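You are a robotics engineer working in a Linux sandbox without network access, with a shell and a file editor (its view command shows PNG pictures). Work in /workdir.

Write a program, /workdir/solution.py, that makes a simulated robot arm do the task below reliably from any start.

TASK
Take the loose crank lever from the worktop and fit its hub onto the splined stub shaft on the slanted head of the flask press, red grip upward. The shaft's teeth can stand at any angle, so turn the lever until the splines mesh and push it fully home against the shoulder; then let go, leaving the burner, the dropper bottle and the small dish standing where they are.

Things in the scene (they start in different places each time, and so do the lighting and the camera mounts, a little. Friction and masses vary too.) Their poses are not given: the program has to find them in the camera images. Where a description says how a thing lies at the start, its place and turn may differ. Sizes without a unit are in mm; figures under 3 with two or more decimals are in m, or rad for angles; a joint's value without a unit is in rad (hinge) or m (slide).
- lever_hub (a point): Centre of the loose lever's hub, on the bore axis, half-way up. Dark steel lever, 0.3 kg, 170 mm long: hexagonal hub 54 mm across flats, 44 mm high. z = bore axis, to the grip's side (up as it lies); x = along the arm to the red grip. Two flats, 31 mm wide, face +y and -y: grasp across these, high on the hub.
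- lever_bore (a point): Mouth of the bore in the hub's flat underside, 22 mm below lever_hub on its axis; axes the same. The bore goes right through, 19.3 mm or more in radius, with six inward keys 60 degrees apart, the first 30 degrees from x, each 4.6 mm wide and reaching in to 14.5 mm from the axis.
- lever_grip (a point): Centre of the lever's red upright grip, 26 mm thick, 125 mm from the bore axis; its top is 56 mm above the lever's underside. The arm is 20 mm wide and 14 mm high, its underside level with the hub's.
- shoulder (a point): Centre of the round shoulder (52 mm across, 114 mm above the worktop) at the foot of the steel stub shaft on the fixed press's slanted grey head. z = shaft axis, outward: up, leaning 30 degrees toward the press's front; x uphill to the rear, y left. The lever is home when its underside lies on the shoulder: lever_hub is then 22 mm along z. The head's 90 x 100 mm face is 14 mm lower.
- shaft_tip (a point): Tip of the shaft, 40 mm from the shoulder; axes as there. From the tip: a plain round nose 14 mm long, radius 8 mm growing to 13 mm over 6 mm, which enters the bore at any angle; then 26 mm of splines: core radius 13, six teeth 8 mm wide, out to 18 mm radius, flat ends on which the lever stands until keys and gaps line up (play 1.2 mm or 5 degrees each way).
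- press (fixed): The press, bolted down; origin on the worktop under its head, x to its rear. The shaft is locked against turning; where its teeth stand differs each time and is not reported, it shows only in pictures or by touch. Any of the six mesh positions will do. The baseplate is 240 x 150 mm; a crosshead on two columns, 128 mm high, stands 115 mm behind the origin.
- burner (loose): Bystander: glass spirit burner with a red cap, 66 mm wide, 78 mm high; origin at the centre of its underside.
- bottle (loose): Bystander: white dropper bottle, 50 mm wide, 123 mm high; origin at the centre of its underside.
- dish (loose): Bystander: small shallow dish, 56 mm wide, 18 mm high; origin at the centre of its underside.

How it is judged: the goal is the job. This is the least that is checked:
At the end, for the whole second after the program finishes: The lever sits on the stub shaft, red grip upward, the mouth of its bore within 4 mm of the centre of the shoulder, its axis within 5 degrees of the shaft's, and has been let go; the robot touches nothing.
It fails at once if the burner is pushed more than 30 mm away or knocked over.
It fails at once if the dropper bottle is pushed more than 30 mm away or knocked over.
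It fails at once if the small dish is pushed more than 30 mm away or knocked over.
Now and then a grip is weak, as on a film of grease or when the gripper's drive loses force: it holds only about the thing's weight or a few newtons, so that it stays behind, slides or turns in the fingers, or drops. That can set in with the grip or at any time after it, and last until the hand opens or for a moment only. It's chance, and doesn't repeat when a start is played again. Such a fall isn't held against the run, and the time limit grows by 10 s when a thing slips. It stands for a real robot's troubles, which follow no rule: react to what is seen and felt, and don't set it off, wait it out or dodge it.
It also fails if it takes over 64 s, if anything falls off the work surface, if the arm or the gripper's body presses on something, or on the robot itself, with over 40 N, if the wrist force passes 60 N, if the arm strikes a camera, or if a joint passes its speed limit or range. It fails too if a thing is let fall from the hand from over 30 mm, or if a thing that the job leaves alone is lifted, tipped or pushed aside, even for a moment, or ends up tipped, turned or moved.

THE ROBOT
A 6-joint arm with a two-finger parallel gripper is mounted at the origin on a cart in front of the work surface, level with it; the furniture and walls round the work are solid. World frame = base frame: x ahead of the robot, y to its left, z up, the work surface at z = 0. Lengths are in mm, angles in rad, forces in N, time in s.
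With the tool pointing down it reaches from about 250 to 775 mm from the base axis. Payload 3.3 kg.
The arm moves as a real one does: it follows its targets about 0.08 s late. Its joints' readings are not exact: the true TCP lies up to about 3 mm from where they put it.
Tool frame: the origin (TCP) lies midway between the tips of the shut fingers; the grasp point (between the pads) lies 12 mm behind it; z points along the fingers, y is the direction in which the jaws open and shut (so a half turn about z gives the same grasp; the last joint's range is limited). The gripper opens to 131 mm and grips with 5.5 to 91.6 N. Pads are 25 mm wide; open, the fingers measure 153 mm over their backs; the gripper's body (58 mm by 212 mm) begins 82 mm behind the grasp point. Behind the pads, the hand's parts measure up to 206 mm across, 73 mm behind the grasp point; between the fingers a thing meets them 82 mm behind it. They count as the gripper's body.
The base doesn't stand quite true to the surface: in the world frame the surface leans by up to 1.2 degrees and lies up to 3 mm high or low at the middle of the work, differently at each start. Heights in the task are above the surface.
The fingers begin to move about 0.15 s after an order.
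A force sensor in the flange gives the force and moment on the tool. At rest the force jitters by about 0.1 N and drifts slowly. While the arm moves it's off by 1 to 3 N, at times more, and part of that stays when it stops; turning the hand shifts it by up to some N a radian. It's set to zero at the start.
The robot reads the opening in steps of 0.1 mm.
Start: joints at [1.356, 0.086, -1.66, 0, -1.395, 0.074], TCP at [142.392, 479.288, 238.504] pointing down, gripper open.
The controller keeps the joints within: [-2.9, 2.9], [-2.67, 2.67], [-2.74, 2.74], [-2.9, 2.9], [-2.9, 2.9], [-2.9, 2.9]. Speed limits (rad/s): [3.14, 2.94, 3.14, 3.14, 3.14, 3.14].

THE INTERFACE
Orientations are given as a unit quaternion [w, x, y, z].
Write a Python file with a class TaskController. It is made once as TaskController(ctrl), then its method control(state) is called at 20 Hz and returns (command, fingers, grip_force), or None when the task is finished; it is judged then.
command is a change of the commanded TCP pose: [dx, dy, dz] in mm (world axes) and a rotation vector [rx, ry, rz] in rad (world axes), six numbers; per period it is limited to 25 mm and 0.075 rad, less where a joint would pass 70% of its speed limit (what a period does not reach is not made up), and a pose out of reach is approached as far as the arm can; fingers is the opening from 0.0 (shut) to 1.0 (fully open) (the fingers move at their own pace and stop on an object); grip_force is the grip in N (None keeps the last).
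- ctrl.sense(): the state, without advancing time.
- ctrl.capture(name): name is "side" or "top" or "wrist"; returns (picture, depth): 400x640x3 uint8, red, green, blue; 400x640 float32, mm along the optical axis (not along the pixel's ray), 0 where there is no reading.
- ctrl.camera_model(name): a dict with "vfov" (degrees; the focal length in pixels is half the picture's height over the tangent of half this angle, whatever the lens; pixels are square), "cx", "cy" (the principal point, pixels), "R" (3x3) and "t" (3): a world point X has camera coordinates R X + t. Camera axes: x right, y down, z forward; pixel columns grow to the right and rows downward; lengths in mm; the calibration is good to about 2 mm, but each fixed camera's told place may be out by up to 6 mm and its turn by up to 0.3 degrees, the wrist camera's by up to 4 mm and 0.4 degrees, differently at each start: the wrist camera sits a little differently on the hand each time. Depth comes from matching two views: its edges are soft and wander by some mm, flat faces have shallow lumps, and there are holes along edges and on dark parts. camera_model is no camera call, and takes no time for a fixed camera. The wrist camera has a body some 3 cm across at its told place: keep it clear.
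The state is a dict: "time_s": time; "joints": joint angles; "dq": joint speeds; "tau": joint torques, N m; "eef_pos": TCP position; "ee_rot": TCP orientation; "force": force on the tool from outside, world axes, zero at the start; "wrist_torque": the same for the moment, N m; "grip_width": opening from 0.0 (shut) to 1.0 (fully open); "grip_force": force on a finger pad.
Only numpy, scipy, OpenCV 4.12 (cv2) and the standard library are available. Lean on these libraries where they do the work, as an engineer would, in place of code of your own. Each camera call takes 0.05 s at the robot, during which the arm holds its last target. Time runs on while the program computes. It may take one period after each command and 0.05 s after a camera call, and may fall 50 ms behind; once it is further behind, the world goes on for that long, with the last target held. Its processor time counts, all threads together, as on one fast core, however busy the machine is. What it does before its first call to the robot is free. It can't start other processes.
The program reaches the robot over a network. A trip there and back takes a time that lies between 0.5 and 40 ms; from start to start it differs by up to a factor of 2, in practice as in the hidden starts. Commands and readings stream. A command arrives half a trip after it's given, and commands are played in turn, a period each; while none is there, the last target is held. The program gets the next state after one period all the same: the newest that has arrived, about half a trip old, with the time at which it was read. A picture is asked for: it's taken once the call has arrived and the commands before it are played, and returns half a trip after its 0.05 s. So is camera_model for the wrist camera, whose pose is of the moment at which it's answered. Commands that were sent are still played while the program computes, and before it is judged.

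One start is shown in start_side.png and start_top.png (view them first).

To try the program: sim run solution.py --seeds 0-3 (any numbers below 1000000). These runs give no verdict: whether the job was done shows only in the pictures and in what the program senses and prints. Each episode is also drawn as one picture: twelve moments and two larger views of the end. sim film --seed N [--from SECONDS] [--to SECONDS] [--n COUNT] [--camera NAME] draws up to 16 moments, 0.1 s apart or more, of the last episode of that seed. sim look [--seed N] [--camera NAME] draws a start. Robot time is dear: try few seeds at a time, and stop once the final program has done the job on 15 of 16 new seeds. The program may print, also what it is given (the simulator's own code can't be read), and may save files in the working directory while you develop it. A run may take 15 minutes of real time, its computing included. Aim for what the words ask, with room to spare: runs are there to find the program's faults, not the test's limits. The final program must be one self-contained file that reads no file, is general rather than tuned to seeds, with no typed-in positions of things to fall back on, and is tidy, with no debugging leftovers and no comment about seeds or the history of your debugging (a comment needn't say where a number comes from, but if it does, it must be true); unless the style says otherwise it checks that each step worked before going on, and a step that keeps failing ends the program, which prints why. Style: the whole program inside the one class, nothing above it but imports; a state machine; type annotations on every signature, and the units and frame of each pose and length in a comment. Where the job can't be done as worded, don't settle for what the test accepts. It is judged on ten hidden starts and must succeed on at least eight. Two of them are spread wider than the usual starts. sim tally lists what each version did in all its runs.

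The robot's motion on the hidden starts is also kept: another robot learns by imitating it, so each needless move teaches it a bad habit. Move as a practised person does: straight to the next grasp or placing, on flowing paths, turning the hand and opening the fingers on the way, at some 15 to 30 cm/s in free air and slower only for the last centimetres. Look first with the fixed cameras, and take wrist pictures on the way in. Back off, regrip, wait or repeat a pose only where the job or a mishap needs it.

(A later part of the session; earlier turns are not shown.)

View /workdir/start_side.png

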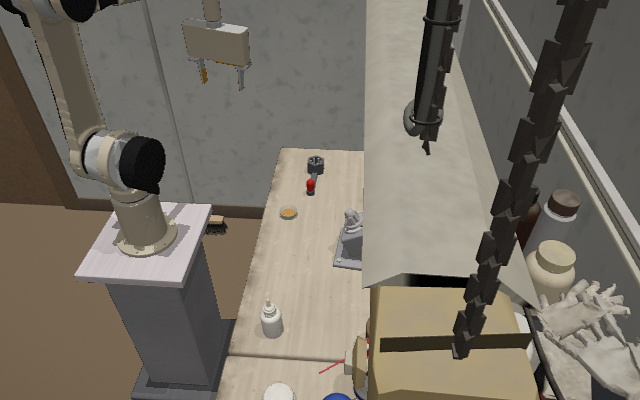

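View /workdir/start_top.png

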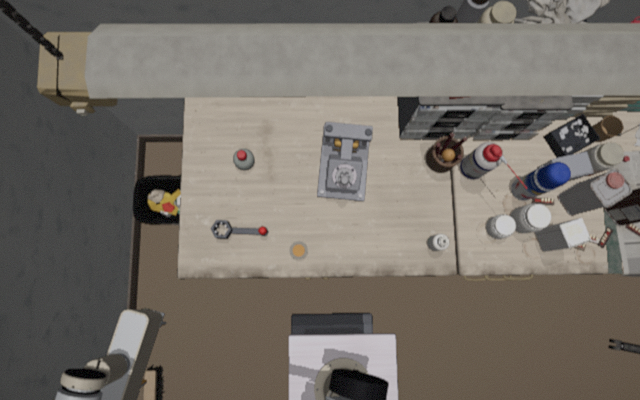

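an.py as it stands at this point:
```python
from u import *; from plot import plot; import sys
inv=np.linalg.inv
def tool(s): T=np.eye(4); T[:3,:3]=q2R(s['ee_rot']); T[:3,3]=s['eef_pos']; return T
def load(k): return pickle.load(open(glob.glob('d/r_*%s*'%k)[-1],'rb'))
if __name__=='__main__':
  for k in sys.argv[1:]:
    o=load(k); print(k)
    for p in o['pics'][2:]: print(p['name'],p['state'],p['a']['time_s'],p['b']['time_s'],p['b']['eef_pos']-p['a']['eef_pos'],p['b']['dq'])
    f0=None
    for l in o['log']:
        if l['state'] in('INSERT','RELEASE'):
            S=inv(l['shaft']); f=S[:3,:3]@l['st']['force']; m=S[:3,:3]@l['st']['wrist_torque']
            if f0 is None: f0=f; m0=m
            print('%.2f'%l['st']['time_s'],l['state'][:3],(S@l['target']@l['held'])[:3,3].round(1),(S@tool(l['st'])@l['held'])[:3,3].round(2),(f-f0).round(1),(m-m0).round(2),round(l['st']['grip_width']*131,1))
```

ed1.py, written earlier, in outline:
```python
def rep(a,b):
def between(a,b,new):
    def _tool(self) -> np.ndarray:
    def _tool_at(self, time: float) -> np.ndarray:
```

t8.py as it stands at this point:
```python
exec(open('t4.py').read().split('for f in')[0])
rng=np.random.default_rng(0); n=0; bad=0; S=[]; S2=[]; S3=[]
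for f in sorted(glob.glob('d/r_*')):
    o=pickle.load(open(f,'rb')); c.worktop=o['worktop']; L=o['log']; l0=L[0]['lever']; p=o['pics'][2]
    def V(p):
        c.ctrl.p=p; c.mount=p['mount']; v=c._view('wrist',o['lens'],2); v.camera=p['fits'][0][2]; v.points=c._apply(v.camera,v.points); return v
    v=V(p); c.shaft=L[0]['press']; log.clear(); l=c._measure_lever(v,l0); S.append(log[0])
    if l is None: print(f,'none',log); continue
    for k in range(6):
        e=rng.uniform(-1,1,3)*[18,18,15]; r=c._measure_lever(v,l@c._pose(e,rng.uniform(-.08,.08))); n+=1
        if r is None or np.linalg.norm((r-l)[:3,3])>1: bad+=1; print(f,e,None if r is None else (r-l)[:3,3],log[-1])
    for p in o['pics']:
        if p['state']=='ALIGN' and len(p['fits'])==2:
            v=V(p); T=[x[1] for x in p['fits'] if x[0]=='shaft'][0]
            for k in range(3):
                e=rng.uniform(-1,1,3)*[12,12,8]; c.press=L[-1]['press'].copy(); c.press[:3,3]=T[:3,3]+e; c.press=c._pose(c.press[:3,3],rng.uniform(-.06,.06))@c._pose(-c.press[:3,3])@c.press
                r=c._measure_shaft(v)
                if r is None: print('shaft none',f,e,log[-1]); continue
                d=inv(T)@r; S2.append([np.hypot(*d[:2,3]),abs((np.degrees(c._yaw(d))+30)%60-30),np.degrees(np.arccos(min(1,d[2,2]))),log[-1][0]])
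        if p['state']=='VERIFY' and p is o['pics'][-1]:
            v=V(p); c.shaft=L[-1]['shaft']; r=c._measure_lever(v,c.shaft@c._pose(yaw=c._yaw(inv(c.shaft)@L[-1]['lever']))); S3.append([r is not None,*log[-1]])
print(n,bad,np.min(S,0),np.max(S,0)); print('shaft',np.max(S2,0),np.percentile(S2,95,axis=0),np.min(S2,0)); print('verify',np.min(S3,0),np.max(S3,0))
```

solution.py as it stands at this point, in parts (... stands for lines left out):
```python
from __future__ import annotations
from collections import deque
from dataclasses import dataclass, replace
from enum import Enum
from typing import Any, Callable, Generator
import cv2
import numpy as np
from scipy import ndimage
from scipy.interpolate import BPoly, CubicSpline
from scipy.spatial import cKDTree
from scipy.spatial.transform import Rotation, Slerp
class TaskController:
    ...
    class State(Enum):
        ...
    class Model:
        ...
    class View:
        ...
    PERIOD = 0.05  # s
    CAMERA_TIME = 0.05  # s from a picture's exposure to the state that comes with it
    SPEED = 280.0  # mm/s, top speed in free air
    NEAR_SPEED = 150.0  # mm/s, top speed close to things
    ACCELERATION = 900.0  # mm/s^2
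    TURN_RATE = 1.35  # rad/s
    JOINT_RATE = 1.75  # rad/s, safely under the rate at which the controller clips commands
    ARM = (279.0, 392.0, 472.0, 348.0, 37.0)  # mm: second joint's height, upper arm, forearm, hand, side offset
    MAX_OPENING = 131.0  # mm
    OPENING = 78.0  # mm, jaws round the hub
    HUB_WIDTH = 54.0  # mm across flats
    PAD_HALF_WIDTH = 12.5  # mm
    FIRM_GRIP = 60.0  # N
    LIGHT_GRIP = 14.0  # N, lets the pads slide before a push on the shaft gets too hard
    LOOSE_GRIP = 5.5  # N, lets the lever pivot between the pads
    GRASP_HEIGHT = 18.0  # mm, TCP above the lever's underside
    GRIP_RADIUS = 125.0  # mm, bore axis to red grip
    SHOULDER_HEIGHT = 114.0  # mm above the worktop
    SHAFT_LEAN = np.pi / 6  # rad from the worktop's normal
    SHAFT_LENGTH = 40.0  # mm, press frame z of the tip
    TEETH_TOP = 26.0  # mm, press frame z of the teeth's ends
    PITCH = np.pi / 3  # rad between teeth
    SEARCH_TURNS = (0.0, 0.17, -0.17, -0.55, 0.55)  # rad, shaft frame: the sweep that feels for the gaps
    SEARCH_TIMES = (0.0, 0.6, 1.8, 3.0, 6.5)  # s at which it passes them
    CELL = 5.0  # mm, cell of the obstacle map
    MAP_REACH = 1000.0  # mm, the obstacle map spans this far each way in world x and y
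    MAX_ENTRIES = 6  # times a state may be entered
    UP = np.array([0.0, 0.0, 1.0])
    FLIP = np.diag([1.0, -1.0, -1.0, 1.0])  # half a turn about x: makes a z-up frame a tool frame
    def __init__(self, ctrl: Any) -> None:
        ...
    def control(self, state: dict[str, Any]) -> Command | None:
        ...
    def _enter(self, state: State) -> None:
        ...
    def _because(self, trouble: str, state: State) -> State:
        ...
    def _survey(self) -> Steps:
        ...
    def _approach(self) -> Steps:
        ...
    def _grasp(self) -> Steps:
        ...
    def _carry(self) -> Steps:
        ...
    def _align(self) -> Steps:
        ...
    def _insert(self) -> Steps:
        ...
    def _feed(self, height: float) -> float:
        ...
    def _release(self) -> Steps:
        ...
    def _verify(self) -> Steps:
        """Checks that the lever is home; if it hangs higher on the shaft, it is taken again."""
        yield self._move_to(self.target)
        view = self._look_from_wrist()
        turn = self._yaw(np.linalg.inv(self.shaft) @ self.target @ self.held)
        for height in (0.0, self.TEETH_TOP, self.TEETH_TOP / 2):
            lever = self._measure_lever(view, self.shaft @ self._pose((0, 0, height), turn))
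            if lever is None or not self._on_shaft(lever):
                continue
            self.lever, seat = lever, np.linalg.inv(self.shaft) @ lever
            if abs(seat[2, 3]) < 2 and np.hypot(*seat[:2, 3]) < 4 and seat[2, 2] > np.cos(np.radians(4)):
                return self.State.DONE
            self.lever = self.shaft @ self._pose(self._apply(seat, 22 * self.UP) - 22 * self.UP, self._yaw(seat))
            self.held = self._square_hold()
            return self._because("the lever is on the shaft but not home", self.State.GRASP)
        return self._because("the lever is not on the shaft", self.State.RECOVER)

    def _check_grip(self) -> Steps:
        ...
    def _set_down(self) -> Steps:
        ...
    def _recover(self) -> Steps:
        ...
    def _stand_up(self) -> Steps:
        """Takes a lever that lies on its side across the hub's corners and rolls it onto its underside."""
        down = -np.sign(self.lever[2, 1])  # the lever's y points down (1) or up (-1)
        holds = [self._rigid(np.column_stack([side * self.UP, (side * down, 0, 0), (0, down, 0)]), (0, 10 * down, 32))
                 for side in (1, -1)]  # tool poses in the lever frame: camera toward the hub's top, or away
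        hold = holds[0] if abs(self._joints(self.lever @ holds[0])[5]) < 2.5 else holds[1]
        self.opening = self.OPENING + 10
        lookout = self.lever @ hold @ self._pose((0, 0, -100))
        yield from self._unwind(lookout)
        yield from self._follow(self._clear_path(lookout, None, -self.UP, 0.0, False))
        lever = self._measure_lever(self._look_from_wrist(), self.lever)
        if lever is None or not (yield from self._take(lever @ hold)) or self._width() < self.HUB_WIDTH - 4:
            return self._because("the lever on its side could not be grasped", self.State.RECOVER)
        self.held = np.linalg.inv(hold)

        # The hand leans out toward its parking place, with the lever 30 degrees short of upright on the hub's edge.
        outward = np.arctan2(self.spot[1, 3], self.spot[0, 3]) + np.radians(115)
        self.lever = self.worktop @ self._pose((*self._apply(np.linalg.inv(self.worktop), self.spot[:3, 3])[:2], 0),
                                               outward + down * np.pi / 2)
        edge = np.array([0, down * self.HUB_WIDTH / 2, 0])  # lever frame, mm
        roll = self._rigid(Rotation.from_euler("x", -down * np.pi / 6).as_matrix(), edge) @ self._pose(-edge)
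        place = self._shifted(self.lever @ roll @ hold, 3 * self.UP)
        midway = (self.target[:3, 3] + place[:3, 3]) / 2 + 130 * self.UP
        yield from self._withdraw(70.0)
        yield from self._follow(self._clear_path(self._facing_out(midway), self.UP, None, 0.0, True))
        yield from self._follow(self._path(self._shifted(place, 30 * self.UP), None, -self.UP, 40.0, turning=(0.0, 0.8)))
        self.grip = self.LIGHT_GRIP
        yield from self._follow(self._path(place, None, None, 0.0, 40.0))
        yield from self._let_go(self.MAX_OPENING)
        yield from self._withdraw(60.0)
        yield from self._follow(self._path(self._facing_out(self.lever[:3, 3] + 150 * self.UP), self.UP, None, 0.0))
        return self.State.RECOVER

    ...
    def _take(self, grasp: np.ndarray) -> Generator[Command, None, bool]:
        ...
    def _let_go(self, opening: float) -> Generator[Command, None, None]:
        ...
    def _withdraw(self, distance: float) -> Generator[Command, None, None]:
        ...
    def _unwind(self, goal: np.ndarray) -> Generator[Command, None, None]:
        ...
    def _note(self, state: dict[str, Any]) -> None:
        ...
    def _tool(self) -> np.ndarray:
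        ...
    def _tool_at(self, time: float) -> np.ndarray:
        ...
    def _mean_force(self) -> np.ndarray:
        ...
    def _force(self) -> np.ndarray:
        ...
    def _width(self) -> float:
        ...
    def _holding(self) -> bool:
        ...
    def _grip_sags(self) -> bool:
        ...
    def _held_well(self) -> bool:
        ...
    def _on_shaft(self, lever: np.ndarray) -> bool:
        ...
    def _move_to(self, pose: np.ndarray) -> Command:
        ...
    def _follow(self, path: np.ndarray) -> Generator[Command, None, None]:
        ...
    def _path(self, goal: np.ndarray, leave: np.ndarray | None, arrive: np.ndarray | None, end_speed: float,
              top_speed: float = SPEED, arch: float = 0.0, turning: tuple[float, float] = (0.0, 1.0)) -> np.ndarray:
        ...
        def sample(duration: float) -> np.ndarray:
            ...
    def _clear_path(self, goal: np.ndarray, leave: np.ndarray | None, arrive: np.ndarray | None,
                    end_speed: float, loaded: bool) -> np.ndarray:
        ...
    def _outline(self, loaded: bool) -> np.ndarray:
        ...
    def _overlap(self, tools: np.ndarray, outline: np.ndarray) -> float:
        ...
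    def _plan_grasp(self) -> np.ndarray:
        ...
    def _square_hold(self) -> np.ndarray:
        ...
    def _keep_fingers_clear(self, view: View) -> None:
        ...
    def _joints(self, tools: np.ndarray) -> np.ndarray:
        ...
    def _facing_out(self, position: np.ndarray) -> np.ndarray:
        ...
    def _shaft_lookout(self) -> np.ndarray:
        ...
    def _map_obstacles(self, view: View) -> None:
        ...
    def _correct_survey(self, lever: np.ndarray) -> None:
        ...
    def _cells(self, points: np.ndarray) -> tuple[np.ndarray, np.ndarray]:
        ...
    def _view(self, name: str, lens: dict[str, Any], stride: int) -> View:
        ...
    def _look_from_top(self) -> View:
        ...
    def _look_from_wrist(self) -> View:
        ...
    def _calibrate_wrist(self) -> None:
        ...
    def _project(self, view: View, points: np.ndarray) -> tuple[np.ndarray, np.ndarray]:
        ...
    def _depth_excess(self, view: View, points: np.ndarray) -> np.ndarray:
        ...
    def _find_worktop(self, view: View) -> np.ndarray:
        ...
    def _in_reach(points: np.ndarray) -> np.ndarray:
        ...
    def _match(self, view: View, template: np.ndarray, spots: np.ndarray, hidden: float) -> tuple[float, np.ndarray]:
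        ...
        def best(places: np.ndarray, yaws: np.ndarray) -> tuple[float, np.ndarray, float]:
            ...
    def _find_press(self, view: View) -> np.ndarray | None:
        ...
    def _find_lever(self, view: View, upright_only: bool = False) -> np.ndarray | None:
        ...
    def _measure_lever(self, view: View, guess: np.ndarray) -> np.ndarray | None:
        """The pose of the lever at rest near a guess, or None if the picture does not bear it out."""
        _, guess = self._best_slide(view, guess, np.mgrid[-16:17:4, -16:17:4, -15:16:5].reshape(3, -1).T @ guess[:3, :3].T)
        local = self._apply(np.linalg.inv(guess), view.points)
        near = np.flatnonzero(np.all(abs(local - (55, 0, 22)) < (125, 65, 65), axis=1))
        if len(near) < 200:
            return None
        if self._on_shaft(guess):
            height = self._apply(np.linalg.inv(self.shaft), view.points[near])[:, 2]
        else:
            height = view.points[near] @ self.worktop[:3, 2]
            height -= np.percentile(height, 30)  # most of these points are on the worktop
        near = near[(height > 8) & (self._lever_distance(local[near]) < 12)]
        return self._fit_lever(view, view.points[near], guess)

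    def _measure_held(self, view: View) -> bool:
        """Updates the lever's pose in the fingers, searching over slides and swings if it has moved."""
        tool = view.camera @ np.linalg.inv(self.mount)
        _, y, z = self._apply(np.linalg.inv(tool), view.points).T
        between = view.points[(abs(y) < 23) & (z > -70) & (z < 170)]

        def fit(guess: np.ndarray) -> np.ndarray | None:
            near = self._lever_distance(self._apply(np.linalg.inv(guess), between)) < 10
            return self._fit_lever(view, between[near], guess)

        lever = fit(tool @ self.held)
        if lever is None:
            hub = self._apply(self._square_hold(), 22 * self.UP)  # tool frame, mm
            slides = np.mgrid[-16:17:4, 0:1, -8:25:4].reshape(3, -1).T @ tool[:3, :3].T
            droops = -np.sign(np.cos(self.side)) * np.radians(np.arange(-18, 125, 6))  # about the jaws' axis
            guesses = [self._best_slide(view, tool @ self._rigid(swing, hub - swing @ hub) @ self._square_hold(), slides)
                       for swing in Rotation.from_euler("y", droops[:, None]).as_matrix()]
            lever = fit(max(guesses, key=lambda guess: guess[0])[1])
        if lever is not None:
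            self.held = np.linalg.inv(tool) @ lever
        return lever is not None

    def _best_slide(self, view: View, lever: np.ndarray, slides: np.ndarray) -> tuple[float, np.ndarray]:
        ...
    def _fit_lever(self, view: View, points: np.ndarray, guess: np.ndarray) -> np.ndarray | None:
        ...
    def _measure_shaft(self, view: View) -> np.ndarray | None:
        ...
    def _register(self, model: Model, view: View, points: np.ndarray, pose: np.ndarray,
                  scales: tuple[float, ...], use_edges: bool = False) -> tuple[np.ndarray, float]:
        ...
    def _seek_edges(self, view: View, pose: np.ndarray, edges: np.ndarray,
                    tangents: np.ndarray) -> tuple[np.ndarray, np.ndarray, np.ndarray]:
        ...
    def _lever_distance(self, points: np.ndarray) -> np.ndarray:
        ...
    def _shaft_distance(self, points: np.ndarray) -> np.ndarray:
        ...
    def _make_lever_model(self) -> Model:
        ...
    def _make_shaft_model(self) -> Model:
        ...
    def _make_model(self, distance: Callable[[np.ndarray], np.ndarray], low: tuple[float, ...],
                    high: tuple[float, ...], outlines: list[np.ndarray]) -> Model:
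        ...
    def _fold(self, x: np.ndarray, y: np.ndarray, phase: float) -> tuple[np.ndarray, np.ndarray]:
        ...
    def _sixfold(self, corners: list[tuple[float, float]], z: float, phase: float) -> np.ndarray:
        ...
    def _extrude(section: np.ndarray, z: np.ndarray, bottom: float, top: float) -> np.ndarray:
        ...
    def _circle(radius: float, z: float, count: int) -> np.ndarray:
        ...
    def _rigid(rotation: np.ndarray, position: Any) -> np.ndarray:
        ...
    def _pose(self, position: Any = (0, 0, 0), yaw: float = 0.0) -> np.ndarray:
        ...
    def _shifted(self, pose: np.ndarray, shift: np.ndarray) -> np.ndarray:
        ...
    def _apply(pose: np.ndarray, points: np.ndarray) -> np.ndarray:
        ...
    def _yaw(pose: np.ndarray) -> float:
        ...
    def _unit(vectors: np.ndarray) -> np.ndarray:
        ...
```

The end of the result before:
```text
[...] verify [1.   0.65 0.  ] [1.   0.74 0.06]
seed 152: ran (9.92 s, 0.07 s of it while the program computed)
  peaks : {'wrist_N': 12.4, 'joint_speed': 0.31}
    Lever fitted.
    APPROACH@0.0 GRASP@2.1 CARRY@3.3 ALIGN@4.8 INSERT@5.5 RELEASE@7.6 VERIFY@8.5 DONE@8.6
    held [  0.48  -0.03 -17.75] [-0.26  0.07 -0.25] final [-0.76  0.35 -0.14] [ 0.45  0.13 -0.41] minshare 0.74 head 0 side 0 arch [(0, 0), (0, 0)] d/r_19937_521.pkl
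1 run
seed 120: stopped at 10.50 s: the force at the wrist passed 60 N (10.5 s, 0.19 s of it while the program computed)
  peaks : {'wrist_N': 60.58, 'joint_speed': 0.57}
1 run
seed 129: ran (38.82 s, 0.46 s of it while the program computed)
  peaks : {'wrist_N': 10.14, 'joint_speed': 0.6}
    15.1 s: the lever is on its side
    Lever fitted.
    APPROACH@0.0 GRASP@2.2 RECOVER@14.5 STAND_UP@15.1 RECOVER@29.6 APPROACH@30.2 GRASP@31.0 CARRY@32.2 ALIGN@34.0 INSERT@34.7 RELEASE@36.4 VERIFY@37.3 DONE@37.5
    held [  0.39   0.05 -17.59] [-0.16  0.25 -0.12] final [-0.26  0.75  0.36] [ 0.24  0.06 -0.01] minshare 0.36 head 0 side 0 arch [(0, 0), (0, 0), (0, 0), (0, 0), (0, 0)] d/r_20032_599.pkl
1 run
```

```bash
cd /workdir; python3 -c "
from an import *
o=load('20032_599'); L=o['log']; plot([l['st']['time_s'] for l in L],[('q',[l['st']['joints'] for l in L]),('F',[l['st']['force'] for l in L]),('p',[l['st']['eef_pos'] for l in L])],'m.png')"; sim film --seed 129 --from 14.5 --to 30 --n 16
cat > t9.py <<'E'
exec(open('t4.py').read().split('for f in')[0])
o=load('18170_615'); c.worktop=o['worktop']; L=o['log']; p=o['pics'][2]; c.ctrl.p=p; c.mount=p['mount']; v=c._view('wrist',o['lens'],2); v.camera=p['fits'][0][2]; v.points=c._apply(v.camera,v.points); c.shaft=L[0]['press']
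l=c._measure_lever(v,L[0]['lever'])
for k in range(2): print(l[:3,3],Rot.from_matrix(l[:3,:3]).as_euler('ZYX',True),log[-1]); l=c._measure_lever(v,l)
E
python3 t9.py
```

View /workdir/m.png

View /workdir/pics/part_3_129.png

```text
picture: /workdir/pics/part_3_129.png
[504.7   380.225  -5.947] [157.333  -0.523   0.518] (0.64, 0.0)
[504.896 380.16   -3.892] [157.308  -0.655   0.504] (0.79, 0.0)
```

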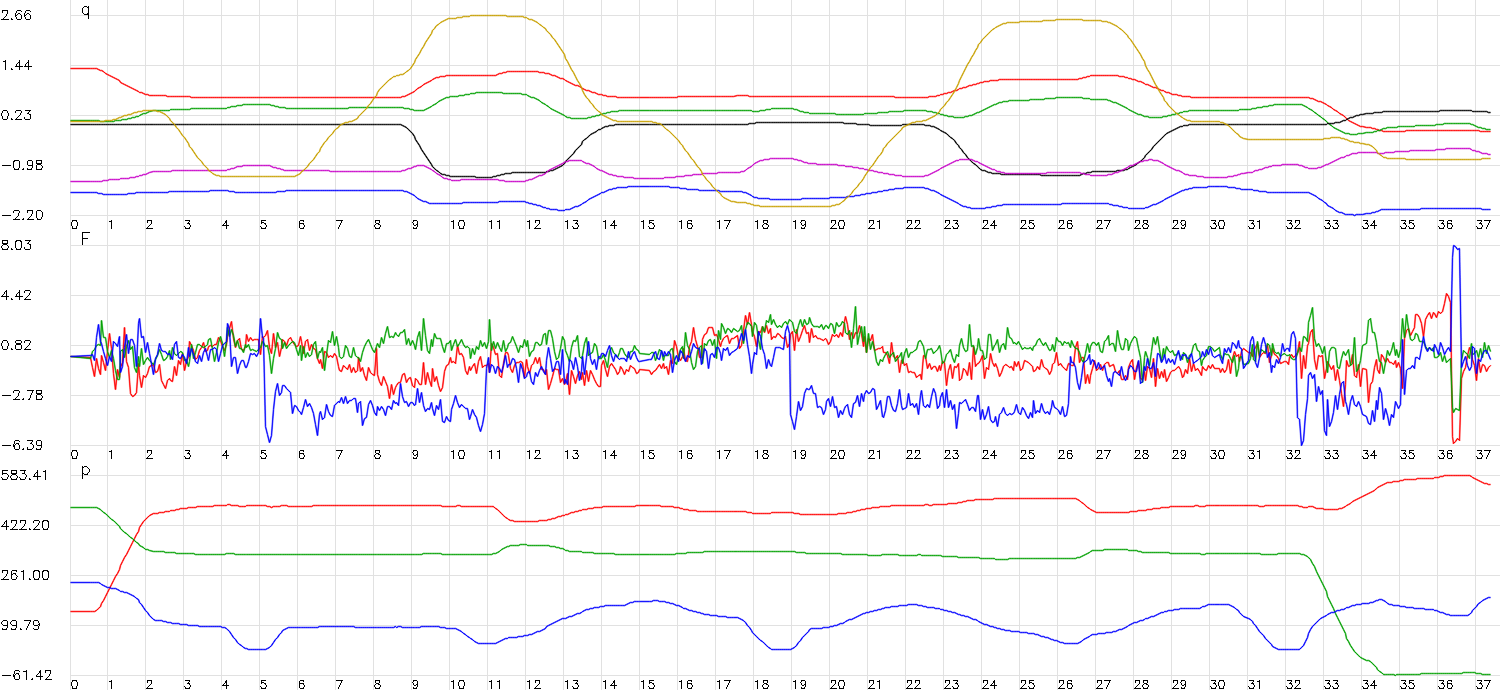

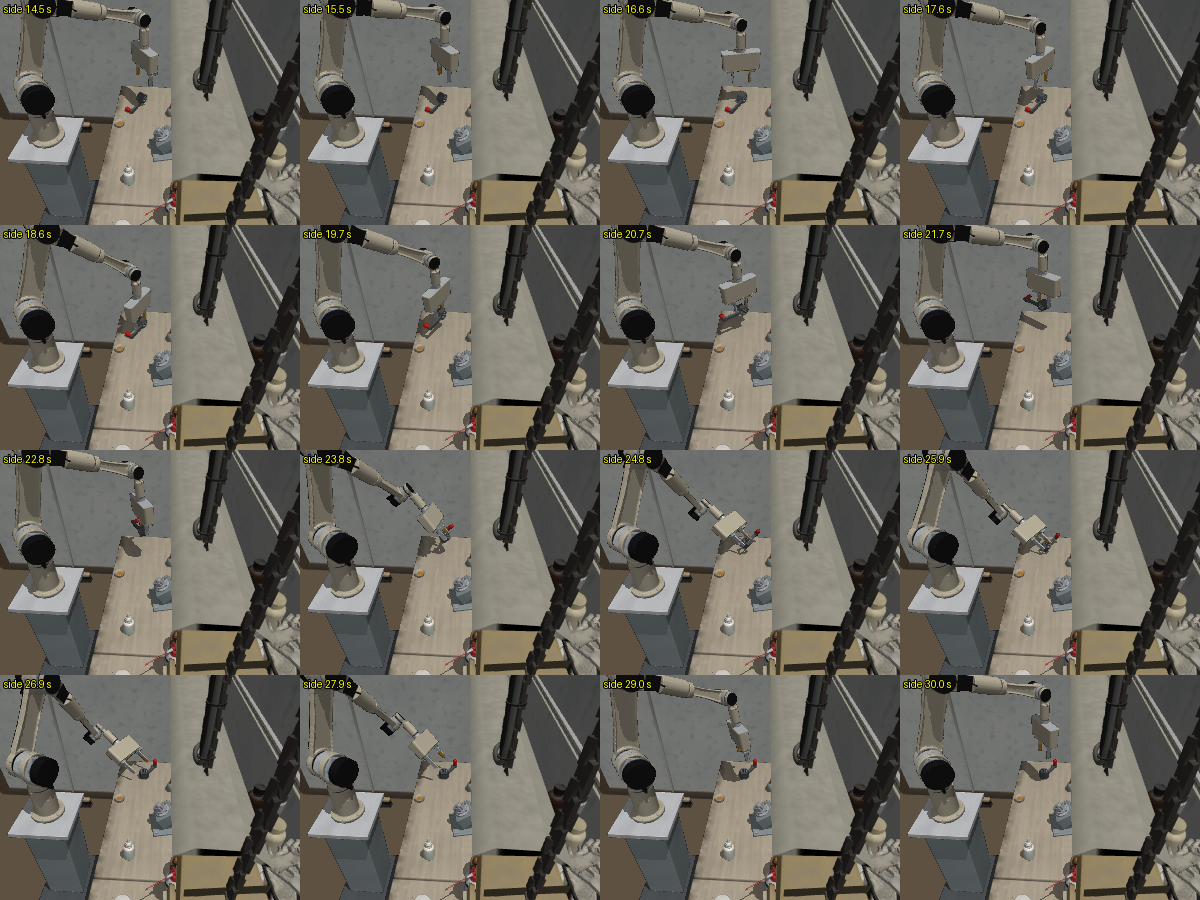

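```bash
cd /workdir; cat >> t9.py <<'E'
def r3(m,v,pts,pose,sc,use_edges=False):
    print('start',pose[:3,3],Rot.from_matrix(pose[:3,:3]).as_euler('ZYX',True),len(pts))
    for k in range(1,len(sc)+1): p,s=reg(m,v,pts,pose,sc[:k],use_edges); print('  ',p[:3,3],Rot.from_matrix(p[:3,:3]).as_euler('ZYX',True),round(s,2))
    return p,s
c._register=r3; c._measure_lever(v,L[0]['lever'])
E
python3 t9.py
```

```text
[504.7   380.225  -5.947] [157.333  -0.523   0.518] (0.64, 0.0)
[504.896 380.16   -3.892] [157.308  -0.655   0.504] (0.79, 0.0)
start [498.617 375.252 -17.393] [162.999  -0.182   0.372] 453
   [502.152 376.213 -12.832] [163.677   0.19   -1.639] 0.08
   [503.584 378.618  -9.319] [164.796  -2.006  -2.207] 0.15
   [504.772 380.114  -8.573] [162.731  -1.617  -1.539] 0.3
   [505.105 380.217  -7.984] [160.34   -0.995   0.234] 0.49
   [505.294 379.889  -7.722] [159.188  -0.597   1.144] 0.61
start [505.294 379.889  -7.722] [159.188  -0.597   1.144] 453
   [505.136 380.092  -7.368] [158.728  -0.478   0.727] 0.63
   [504.965 380.234  -6.992] [158.268  -0.46    0.52 ] 0.65
   [504.846 380.257  -6.624] [157.781  -0.427   0.471] 0.65
   [504.81  380.297  -6.337] [157.535  -0.416   0.379] 0.65
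   [504.762 380.274  -6.113] [157.432  -0.455   0.44 ] 0.64
   [504.7   380.225  -5.947] [157.333  -0.523   0.518] 0.64
```

```bash
cd /workdir; python3 - <<'E'
import ed1
from ed1 import *
between("        _, guess = self._best_slide(view, guess, np.mgrid","    def _measure_held",'''        local = self._apply(np.linalg.inv(guess), view.points)
        points = view.points[np.all(abs(local - (55, 0, 22)) < (125, 65, 65), axis=1)]
        if len(points) < 200:
            return None
        on_shaft = self._on_shaft(guess)
        height = self._apply(np.linalg.inv(self.shaft if on_shaft else self.worktop), points)[:, 2]
        level = 0.0 if on_shaft else np.percentile(height, 30)  # most of these points are on the worktop
        guess = self._shifted(guess, np.clip(level, -20, 20) * self.UP)
        slides = np.mgrid[-16:17:4, -16:17:4, -4:5:4].reshape(3, -1).T @ guess[:3, :3].T
        _, guess = max((self._best_slide(view, guess @ self._pose(yaw=yaw), slides) for yaw in (-0.08, 0.0, 0.08)),
                       key=lambda option: option[0])
        near = self._lever_distance(self._apply(np.linalg.inv(guess), points)) < 12
        return self._fit_lever(view, points[near & (height > level + 8)], guess)

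''')
rep("abs(seat[2, 3]) < 2 and","abs(seat[2, 3]) < 2.5 and")
rep("        hold = holds[0] if abs(self._joints(self.lever @ holds[0])[5]) < 2.5 else holds[1]","        hold = min(holds, key=lambda option: abs(self._joints(self.lever @ option)[5]))")
open('solution.py','w').write(ed1.s)
E
sed -i 's/r=c._measure_lever(v,l@c._pose(e,rng.uniform(-.08,.08)))/c.worktop=c._pose((0,0,e[2]+(l-l0)[2,3]+(0 if not L[0].get("x") else 0)))@w0; r=c._measure_lever(v,l@c._pose(e,rng.uniform(-.12,.12)))/; s/c.worktop=o\[.worktop.\]; L=o\[.log.\]; l0=L\[0\]\[.lever.\]/L=o["log"]; l0=L[0]["lever"]; c.worktop=w0=l0/' t8.py; OMP_NUM_THREADS=1 python3 t8.py; cat solution.py | sed -n 1,470p
```

```text
426 0 [0.7 0. ] [0.81 0.06]
shaft [0.304 1.608 0.476 0.86 ] [0.145 0.543 0.244 0.84 ] [0.002 0.    0.01  0.77 ]
verify [1.   0.65 0.  ] [1.   0.74 0.06]
from __future__ import annotations

from collections import deque
from dataclasses import dataclass, replace
from enum import Enum
from typing import Any, Callable, Generator

import cv2
import numpy as np
from scipy import ndimage
from scipy.interpolate import BPoly, CubicSpline
from scipy.spatial import cKDTree
from scipy.spatial.transform import Rotation, Slerp


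class TaskController:
    """Fits the crank lever onto the splined shaft of the flask press.

    Units: mm, rad, N, s. A pose is a 4x4 matrix that maps its own frame into the world
    frame, unless its comment names another parent frame.
      tool frame:  origin at the TCP, z along the fingers, y along the jaws, camera on the +x side.
      lever frame: origin at the mouth of the bore, z up the bore, x toward the red grip.
      press frame: origin at the centre of the shoulder, z out along the shaft, x uphill.
      shaft frame: the press frame turned about z until x points at a tooth. The splines
                   mesh where the lever's x points at a tooth.
    """

    Command = tuple[np.ndarray, float, float]
    Steps = Generator[Command, None, "TaskController.State"]

    class State(Enum):
        """Each working state is run by the method it names, which returns the next state."""

        SURVEY = "_survey"
        APPROACH = "_approach"
        GRASP = "_grasp"
        CARRY = "_carry"
        ALIGN = "_align"
        INSERT = "_insert"
        RELEASE = "_release"
        VERIFY = "_verify"
        CHECK_GRIP = "_check_grip"
        SET_DOWN = "_set_down"
        RECOVER = "_recover"
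        STAND_UP = "_stand_up"
        DONE = "done"
        FAILED = "failed"

    @dataclass
    class Model:
        """A rigid shape in its own frame, mm."""

        distance: Callable[[np.ndarray], np.ndarray]  # signed distance of points from the surface
        points: np.ndarray  # samples of the surface
        normals: np.ndarray  # unit normals at the samples
        edges: np.ndarray  # samples of the sharp edges
        tangents: np.ndarray  # unit directions of the edges

    @dataclass
    class View:
        """One picture with its geometry."""

        colour: np.ndarray  # RGB, float32
        depth: np.ndarray  # mm along the optical axis, 0 where unknown
        focal: float  # pixels
        centre: np.ndarray  # principal point, pixels
        camera: np.ndarray  # pose of the camera
        points: np.ndarray  # the pixels with depth, world frame, mm
        pixels: tuple[np.ndarray, np.ndarray]  # their rows and columns

    PERIOD = 0.05  # s
    CAMERA_TIME = 0.05  # s from a picture's exposure to the state that comes with it
    SPEED = 280.0  # mm/s, top speed in free air
    NEAR_SPEED = 150.0  # mm/s, top speed close to things
    ACCELERATION = 900.0  # mm/s^2
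    TURN_RATE = 1.35  # rad/s
    JOINT_RATE = 1.75  # rad/s, safely under the rate at which the controller clips commands
    ARM = (279.0, 392.0, 472.0, 348.0, 37.0)  # mm: second joint's height, upper arm, forearm, hand, side offset
    MAX_OPENING = 131.0  # mm
    OPENING = 78.0  # mm, jaws round the hub
    HUB_WIDTH = 54.0  # mm across flats
    PAD_HALF_WIDTH = 12.5  # mm
    FIRM_GRIP = 60.0  # N
    LIGHT_GRIP = 14.0  # N, lets the pads slide before a push on the shaft gets too hard
    LOOSE_GRIP = 5.5  # N, lets the lever pivot between the pads
    GRASP_HEIGHT = 18.0  # mm, TCP above the lever's underside
    GRIP_RADIUS = 125.0  # mm, bore axis to red grip
    SHOULDER_HEIGHT = 114.0  # mm above the worktop
    SHAFT_LEAN = np.pi / 6  # rad from the worktop's normal
    SHAFT_LENGTH = 40.0  # mm, press frame z of the tip
    TEETH_TOP = 26.0  # mm, press frame z of the teeth's ends
    PITCH = np.pi / 3  # rad between teeth
    SEARCH_TURNS = (0.0, 0.17, -0.17, -0.55, 0.55)  # rad, shaft frame: the sweep that feels for the gaps
    SEARCH_TIMES = (0.0, 0.6, 1.8, 3.0, 6.5)  # s at which it passes them
    CELL = 5.0  # mm, cell of the obstacle map
    MAP_REACH = 1000.0  # mm, the obstacle map spans this far each way in world x and y
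    MAX_ENTRIES = 6  # times a state may be entered
    UP = np.array([0.0, 0.0, 1.0])
    FLIP = np.diag([1.0, -1.0, -1.0, 1.0])  # half a turn about x: makes a z-up frame a tool frame

    def __init__(self, ctrl: Any) -> None:
        self.ctrl = ctrl
        self.lever_model = self._make_lever_model()
        self.shaft_model = self._make_shaft_model()
        self.now: dict[str, Any] = {}  # newest robot state
        self.history: deque[dict[str, Any]] = deque(maxlen=4)  # the last states, oldest first
        self.target = np.eye(4)  # commanded tool pose
        self.velocity = np.zeros(3)  # of the commanded TCP, world frame, mm/s
        self.opening = self.MAX_OPENING  # commanded, mm
        self.grip = self.FIRM_GRIP  # commanded, N
        self.wrist_lens: dict[str, Any] = {}
        self.mount = np.eye(4)  # wrist camera pose in the tool frame
        self.top_error = np.zeros(3)  # correction to the top camera's told place, world frame, mm
        self.worktop = np.eye(4)  # pose of the work surface: z is its normal
        self.obstacles = np.zeros((1, 1))  # highest world z round each map cell, mm
        self.lever = np.eye(4)  # pose of the lever where it was last seen at rest
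        self.spot = np.eye(4)  # pose of the lever at the start: free room on the worktop
        self.park = np.eye(4)  # tool pose at the start: out of the top camera's way
        self.held = np.eye(4)  # lever pose in the tool frame
        self.press = np.eye(4)  # pose of the press frame
        self.shaft = np.eye(4)  # pose of the shaft frame
        self.side = 0.0  # rad, lever frame: the way the tool's x points in the grasp
        self.heading = 0.0  # rad, press frame: the way the tool's x points on arrival
        self.trouble = ""  # the last thing that went wrong
        self.entries = dict.fromkeys(self.State, 0)
        self.state = self.State.SURVEY
        self.steps = self._survey()

    # ---------------------------------------------------------------- state machine

    def control(self, state: dict[str, Any]) -> Command | None:
        self._note(state)
        while self.state not in (self.State.DONE, self.State.FAILED):
            try:
                return next(self.steps)
            except StopIteration as finished:
                self._enter(finished.value)
        print("Lever fitted." if self.state is self.State.DONE else f"Giving up: {self.trouble}.")
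        return None

    def _enter(self, state: State) -> None:
        self.entries[state] += 1
        self.state = state if self.entries[state] <= self.MAX_ENTRIES else self.State.FAILED
        if self.state not in (self.State.DONE, self.State.FAILED):
            self.steps = getattr(self, state.value)()

    def _because(self, trouble: str, state: State) -> State:
        """Records and reports a mishap, and passes on the state that deals with it."""
        self.trouble = trouble
        print(f"{self.now['time_s']:.1f} s: {trouble}")
        return state

    def _survey(self) -> Steps:
        """Finds worktop, press, lever and obstacles from above; calibrates the wrist camera."""
        if not self.wrist_lens:
            self.target = self.park = self._tool()
            self._calibrate_wrist()
        top = self._look_from_top()
        self.worktop = self._find_worktop(top)
        press, lever = self._find_press(top), self._find_lever(top, upright_only=True)
        if press is None or lever is None:
            yield self._move_to(self.target)
            return self._because(f"no {'press' if press is None else 'lever'} in sight", self.State.SURVEY)
        self.press = self.shaft = press
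        self.lever = self.spot = lever
        self._map_obstacles(top)
        return self.State.APPROACH

    def _approach(self) -> Steps:
        """Moves in over the hub and measures the lever on the way."""
        grasp = self._plan_grasp()
        self.opening = self.OPENING
        axis = self.lever[:3, 2]
        across = np.cross(axis, np.cross(grasp[:3, 3] - self.target[:3, 3], axis))  # way to go, square to the axis
        way = across / max(np.linalg.norm(across), 150.0)
        lookout = self._shifted(grasp, 95 * axis - 20 * way)
        yield from self._unwind(lookout)
        yield from self._follow(self._clear_path(lookout, None, self._unit(0.55 * way - axis), self.NEAR_SPEED, False))
        view = self._look_from_wrist()
        lever = self._measure_lever(view, self.lever)
        if lever is None:
            return self._because("the lever is not where it was expected", self.State.RECOVER)
        if self.lever is self.spot:
            self._correct_survey(lever)
        self.lever = lever
        self._keep_fingers_clear(view)
        return self.State.GRASP

    def _grasp(self) -> Steps:
        """Descends round the hub and closes on its flats."""
        if not (yield from self._take(self.lever @ np.linalg.inv(self.held))) or not self._holding():
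            return self._because("the hub could not be grasped", self.State.RECOVER)
        return self.State.CARRY

    def _carry(self) -> Steps:
        """Takes the lever to a pose beside the shaft's tip, where the camera sees both."""
        self.grip = self.FIRM_GRIP
        leave = self.UP
        if self._on_shaft(self.target @ self.held):
            leave = self.shaft[:3, 2]
            rise = self.SHAFT_LENGTH + 8 - (np.linalg.inv(self.shaft) @ self.target @ self.held)[2, 3]  # mm
            yield from self._follow(self._path(self._shifted(self.target, rise * leave), None, None, 50.0, 50.0))
        lookout = self._shaft_lookout()
        lookout = self._shifted(lookout, 12 * self.entries[self.State.ALIGN] * self.press[:3, 2])  # retries look from further out
        arrival = self._unit(self.press[:3, 3] + 62 * self.press[:3, 2] - (lookout @ self.held)[:3, 3])
        rest = self._mean_force()
        for pose in self._clear_path(lookout, leave, arrival, 60.0, True):
            yield self._move_to(pose)
            if not self._holding() or self._grip_sags() or np.linalg.norm(self._force() - rest) > 18:
                return self._because("felt the lever slip or knock", self.State.CHECK_GRIP)
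        return self.State.ALIGN

    def _align(self) -> Steps:
        """Measures hub and teeth in one picture and brings the bore over the tip, turned to mesh."""
        view = self._look_from_wrist()
        if not (self._measure_held(view) and self._held_well()):
            return self._because("the lever has moved in the fingers", self.State.CHECK_GRIP)
        shaft = self._measure_shaft(view)
        if shaft is None:
            return self._because("the shaft could not be measured", self.State.CARRY)
        turn = self._yaw(np.linalg.inv(shaft) @ self.target @ self.held)
        self.shaft = shaft @ self._pose(yaw=self.PITCH * round(turn / self.PITCH))
        entry = self.shaft @ self._pose((0, 0, self.SHAFT_LENGTH + 4)) @ np.linalg.inv(self.held)
        for pose in self._path(entry, None, -self.shaft[:3, 2], 30.0, self.NEAR_SPEED, turning=(0.0, 0.85)):
            yield self._move_to(pose)
            if not self._holding() or self._grip_sags():
                return self._because("felt the lever slip", self.State.CHECK_GRIP)
        return self.State.INSERT

    def _insert(self) -> Steps:
        """Slides the hub home, yielding to side loads and turning it while it stands on the teeth."""
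        to_shaft, to_tool = np.linalg.inv(self.shaft), np.linalg.inv(self.held)
        mouth = (to_shaft @ self.target @ self.held)[:3, 3]  # commanded, shaft frame, mm
        centre = np.zeros(2)  # where the shaft is felt to be, shaft frame, mm
        trim = np.zeros(2)  # makes up for the joints' friction, shaft frame, mm
        rest = self._mean_force()
        landing = self.TEETH_TOP  # height at which the hub last stood on the teeth, shaft frame, mm
        searched = stalled = 0.0  # s spent pressing on the teeth, and lower down
        for _ in range(int(15 / self.PERIOD)):
            force = to_shaft[:3, :3] @ (self._force() - rest)  # shaft frame, N
            seen = (to_shaft @ self._tool() @ self.held)[:3, 3]  # measured, shaft frame, mm
            if not self._holding():
                return self._because("the lever slipped on the shaft", self.State.RELEASE)
            if (seen[2] < 2.5 and force[2] > 6) or mouth[2] < -2.5 or stalled > 0.25:
                yield self._move_to(self._shifted(self.target, np.clip(seen[2] - mouth[2] - 0.2, 0, 1) * self.shaft[:3, 2]))
                return self.State.RELEASE
            if searched > self.SEARCH_TIMES[-1]:
                break

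            # A sudden drop in grip force would let the lever sink in the fingers.
            self.grip = max(self.LIGHT_GRIP, 0.85 * self.grip)
            if force[2] > 5:
                on_teeth = seen[2] > self.TEETH_TOP / 2
                landing = seen[2] if on_teeth else landing
                mouth[2] += np.clip(0.012 * (force[2] - (7 if on_teeth else 14)), -0.15, 0.5)
                searched += self.PERIOD * on_teeth
                stalled += self.PERIOD * (not on_teeth)
            else:
                feeling = searched > 0 and seen[2] > landing - 2
                mouth[2] -= self.PERIOD * (5.0 if feeling else self._feed(mouth[2]))
            side_load = np.linalg.norm(force[:2])
            centre += self._unit(force[:2]) * np.clip(0.025 * (side_load - 2), 0, 0.3)
            if side_load < 2 and not searched and mouth[2] < self.SHAFT_LENGTH - 1:
                trim = np.clip(trim + 0.12 * (centre - seen[:2]), -1, 1)
            wobble = min(0.5 * searched, 0.9) * np.array([np.cos(9 * searched), np.sin(9 * searched)])  # mm
            mouth[:2] = centre + trim + wobble
            turn = np.interp(searched, self.SEARCH_TIMES, self.SEARCH_TURNS)
            yield self._move_to(self.shaft @ self._pose(mouth, turn) @ to_tool)
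        return self._because("the splines did not mesh", self.State.CARRY)

    def _feed(self, height: float) -> float:
        """Speed (mm/s) down the shaft for the mouth at a height (mm): slow where it may land."""
        if height > self.TEETH_TOP - 1.5:
            return float(np.clip(7 * (height - self.TEETH_TOP), 10, 30))
        return float(np.clip(min(7 * (height - 0.5), 15 + 7 * (self.TEETH_TOP - 1.5 - height)), 5, 45))

    def _release(self) -> Steps:
        """Lets go and withdraws along the fingers."""
        yield from self._let_go(self.OPENING)
        yield from self._withdraw(65.0)
        return self.State.VERIFY

    def _verify(self) -> Steps:
        """Checks that the lever is home; if it hangs higher on the shaft, it is taken again."""
        yield self._move_to(self.target)
        view = self._look_from_wrist()
        turn = self._yaw(np.linalg.inv(self.shaft) @ self.target @ self.held)
        for height in (0.0, self.TEETH_TOP, self.TEETH_TOP / 2):
            lever = self._measure_lever(view, self.shaft @ self._pose((0, 0, height), turn))
            if lever is None or not self._on_shaft(lever):
                continue
            self.lever, seat = lever, np.linalg.inv(self.shaft) @ lever
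            if abs(seat[2, 3]) < 2.5 and np.hypot(*seat[:2, 3]) < 4 and seat[2, 2] > np.cos(np.radians(4)):
                return self.State.DONE
            self.lever = self.shaft @ self._pose(self._apply(seat, 22 * self.UP) - 22 * self.UP, self._yaw(seat))
            self.held = self._square_hold()
            return self._because("the lever is on the shaft but not home", self.State.GRASP)
        return self._because("the lever is not on the shaft", self.State.RECOVER)

    def _check_grip(self) -> Steps:
        """Stops after a slip to see whether the lever is still held well enough to go on."""
        for _ in range(14):
            yield self._move_to(self.target)
            if self._width() < 8 or (self._holding() and not self._grip_sags()):
                break
        if self._width() < 8:
            near_shaft = np.linalg.norm((self.target @ self.held - self.press)[:3, 3]) < 90
            return self._because("the lever has left the fingers", self.State.RELEASE if near_shaft else self.State.RECOVER)
        if self._measure_held(self._look_from_wrist()) and self._held_well() and not self._grip_sags():
            return self.State.CARRY
        return self._because("the grip is not good enough to go on", self.State.SET_DOWN)

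    def _set_down(self) -> Steps:
        """Puts the lever back where it lay: its lowest point first, then pivoting flat between the pads."""
        upright = self.spot @ np.linalg.inv(self._square_hold())
        lean = np.linalg.inv(self.spot)[:3, :3] @ upright[:3, :3] @ self.held[:3, :3]  # of the lever, spot frame
        toe = self.lever_model.points[np.argmin(self.lever_model.points @ lean[2])]  # lever frame, mm
        pivot = self._apply(np.linalg.inv(self.held), np.array([0, 0, -12.0]))  # between the pads, lever frame, mm
        swing = Rotation.from_matrix(lean).as_rotvec()
        arc = []
        for part in np.linspace(1, 0, 2 + int(np.linalg.norm(swing) / 0.035)):
            place = toe * (1, 1, 1 - part) + Rotation.from_rotvec(part * swing).apply(pivot - toe)  # spot frame, mm
            arc.append(self._rigid(upright[:3, :3], self._apply(self.spot, place) + 12 * upright[:3, 2]))
        for pose in self._clear_path(self._shifted(arc[0], 8 * self.UP), self.UP, -self.UP, 25.0, True):
            yield self._move_to(pose)
            if self._width() < 8:
                return self._because("the lever has left the fingers", self.State.RECOVER)
        rest = self._mean_force()
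        for pose in [*self._path(arc[0], None, None, 20.0, 20.0), *arc]:
            self.grip = max(self.LOOSE_GRIP, 0.7 * self.grip)
            yield self._move_to(pose)
            if np.linalg.norm(self._force() - rest) > 25:
                break
        self.lever = self.spot
        yield from self._let_go(self.OPENING)
        return self.State.RECOVER

    def _recover(self) -> Steps:
        """Rises with open fingers and finds the lever again, moving out of the way if it must."""
        self.opening = self.OPENING
        yield from self._withdraw(max(115 - self.target[2, 3], 15.0))
        for _ in range(4):
            yield self._move_to(self.target)
        if np.linalg.norm((self._tool() - self.target)[:3, 3]) > 4:  # the controller has clipped a command
            self.target = self._tool()
        lever = self._measure_lever(self._look_from_wrist(), self.lever)
        if lever is None:
            lever = self._find_lever(self._look_from_top())
        if lever is None:
            yield from self._unwind(self.park)
            yield from self._follow(self._clear_path(self.park, self.UP, None, 0.0, False))
            lever = self._find_lever(self._look_from_top())
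        if lever is None:
            return self._because("the lever is not to be seen upright or on its side", self.State.RECOVER)
        if not 260 < np.hypot(*lever[:2, 3]) < 760:
            return self._because("the lever is out of reach", self.State.FAILED)
        self.lever = lever
        if self._on_shaft(lever):
            return self.State.VERIFY
        return self.State.APPROACH if lever[2, 2] > 0.7 else self._because("the lever is on its side", self.State.STAND_UP)

    def _stand_up(self) -> Steps:
        """Takes a lever that lies on its side across the hub's corners and rolls it onto its underside."""
        down = -np.sign(self.lever[2, 1])  # the lever's y points down (1) or up (-1)
        holds = [self._rigid(np.column_stack([side * self.UP, (side * down, 0, 0), (0, down, 0)]), (0, 10 * down, 32))
                 for side in (1, -1)]  # tool poses in the lever frame: camera toward the hub's top, or away
        hold = min(holds, key=lambda option: abs(self._joints(self.lever @ option)[5]))
        self.opening = self.OPENING + 10
        lookout = self.lever @ hold @ self._pose((0, 0, -100))
        yield from self._unwind(lookout)
        yield from self._follow(self._clear_path(lookout, None, -self.UP, 0.0, False))
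        lever = self._measure_lever(self._look_from_wrist(), self.lever)
        if lever is None or not (yield from self._take(lever @ hold)) or self._width() < self.HUB_WIDTH - 4:
            return self._because("the lever on its side could not be grasped", self.State.RECOVER)
        self.held = np.linalg.inv(hold)

        # The hand leans out toward its parking place, with the lever 30 degrees short of upright on the hub's edge.
        outward = np.arctan2(self.spot[1, 3], self.spot[0, 3]) + np.radians(115)
        self.lever = self.worktop @ self._pose((*self._apply(np.linalg.inv(self.worktop), self.spot[:3, 3])[:2], 0),
                                               outward + down * np.pi / 2)
        edge = np.array([0, down * self.HUB_WIDTH / 2, 0])  # lever frame, mm
        roll = self._rigid(Rotation.from_euler("x", -down * np.pi / 6).as_matrix(), edge) @ self._pose(-edge)
        place = self._shifted(self.lever @ roll @ hold, 3 * self.UP)
        midway = (self.target[:3, 3] + place[:3, 3]) / 2 + 130 * self.UP
        yield from self._withdraw(70.0)
        yield from self._follow(self._clear_path(self._facing_out(midway), self.UP, None, 0.0, True))
        yield from self._follow(self._path(self._shifted(place, 30 * self.UP), None, -self.UP, 40.0, turning=(0.0, 0.8)))
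        self.grip = self.LIGHT_GRIP
        yield from self._follow(self._path(place, None, None, 0.0, 40.0))
        yield from self._let_go(self.MAX_OPENING)
        yield from self._withdraw(60.0)
        yield from self._follow(self._path(self._facing_out(self.lever[:3, 3] + 150 * self.UP), self.UP, None, 0.0))
        return self.State.RECOVER

    # ---------------------------------------------------------------- small moves

    def _take(self, grasp: np.ndarray) -> Generator[Command, None, bool]:
        """Descends along the fingers to a tool pose and closes them; False if blocked or empty."""
        rest = self._mean_force()
        for pose in self._path(grasp, None, grasp[:3, 2], 0.0, self.NEAR_SPEED, turning=(0.0, 0.6)):
            yield self._move_to(pose)
            if np.linalg.norm(self._force() - rest) > 12:
                return False
        self.opening, self.grip = 0.0, self.FIRM_GRIP
        for _ in range(20):
            yield self._move_to(self.target)
            if self.now["grip_force"] > 0.9 * self.FIRM_GRIP:
                return True
        return False

    def _let_go(self, opening: float) -> Generator[Command, None, None]:
        """Opens toward a width (mm) and stays until the pads have come free."""
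        self.opening, free = opening, self._width() + 1
        for _ in range(20):
            yield self._move_to(self.target)
            if self._width() > min(free, opening - 1):
                break

    def _withdraw(self, distance: float) -> Generator[Command, None, None]:
        """Backs straight out along the fingers by a distance, mm."""
        self.velocity = np.zeros(3)
        yield from self._follow(self._path(self.target @ self._pose((0, 0, -distance)), None, None, 0.0, self.NEAR_SPEED))

    def _unwind(self, goal: np.ndarray) -> Generator[Command, None, None]:
        """Turns the wrist to mid-range first if the short way round to a tool pose would pass its end stop."""
        if abs(self._joints(goal)[5] - self._joints(self.target)[5]) > 2.4:
            yield from self._follow(self._path(self._facing_out(self._shifted(self.target, 30 * self.UP)[:3, 3]), None, None, 0.0))

    # ---------------------------------------------------------------- robot

    def _note(self, state: dict[str, Any]) -> None:
        self.now = state
        if not self.history or state["time_s"] > self.history[-1]["time_s"]:
            self.history.append(state)

    def _tool(self) -> np.ndarray:
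        """The measured tool pose."""
        return self._rigid(Rotation.from_quat(self.now["ee_rot"], scalar_first=True).as_matrix(), self.now["eef_pos"])

    def _tool_at(self, time: float) -> np.ndarray:
        """The tool pose a moment ago, interpolated between the last states."""
        tool, times = self._tool(), [state["time_s"] for state in self.history]
        turns = Rotation.from_quat([state["ee_rot"] for state in self.history], scalar_first=True)
        turn = CubicSpline(times, (turns[-1].inv() * turns).as_rotvec())(time)
        position = CubicSpline(times, [state["eef_pos"] for state in self.history])(time)
        return self._rigid(tool[:3, :3] @ Rotation.from_rotvec(turn).as_matrix(), position)

    def _mean_force(self) -> np.ndarray:
        """The force on the tool over the last states, world frame, N."""
        return np.mean([state["force"] for state in self.history], axis=0)

    def _force(self) -> np.ndarray:
        """The force on the tool, world frame, N."""
        return np.array(self.now["force"])

    def _width(self) -> float:
        """The measured opening, mm."""
        return self.now["grip_width"] * self.MAX_OPENING

    def _holding(self) -> bool:
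        return abs(self._width() - self.HUB_WIDTH) < 4

    def _grip_sags(self) -> bool:
        return self.now["grip_force"] < 0.85 * self.grip

    def _held_well(self) -> bool:
        """Whether the hub, as last measured, is well between the pads and square enough to be fitted."""
        x, _, z = self._apply(self.held, 22 * self.UP)  # hub centre, tool frame, mm
        tilt = np.arccos(min(-self.held[2, 2], 1.0))
        tool = self.press @ self._pose((0, 0, 65), self.heading - self.side) @ np.linalg.inv(self.held)
```

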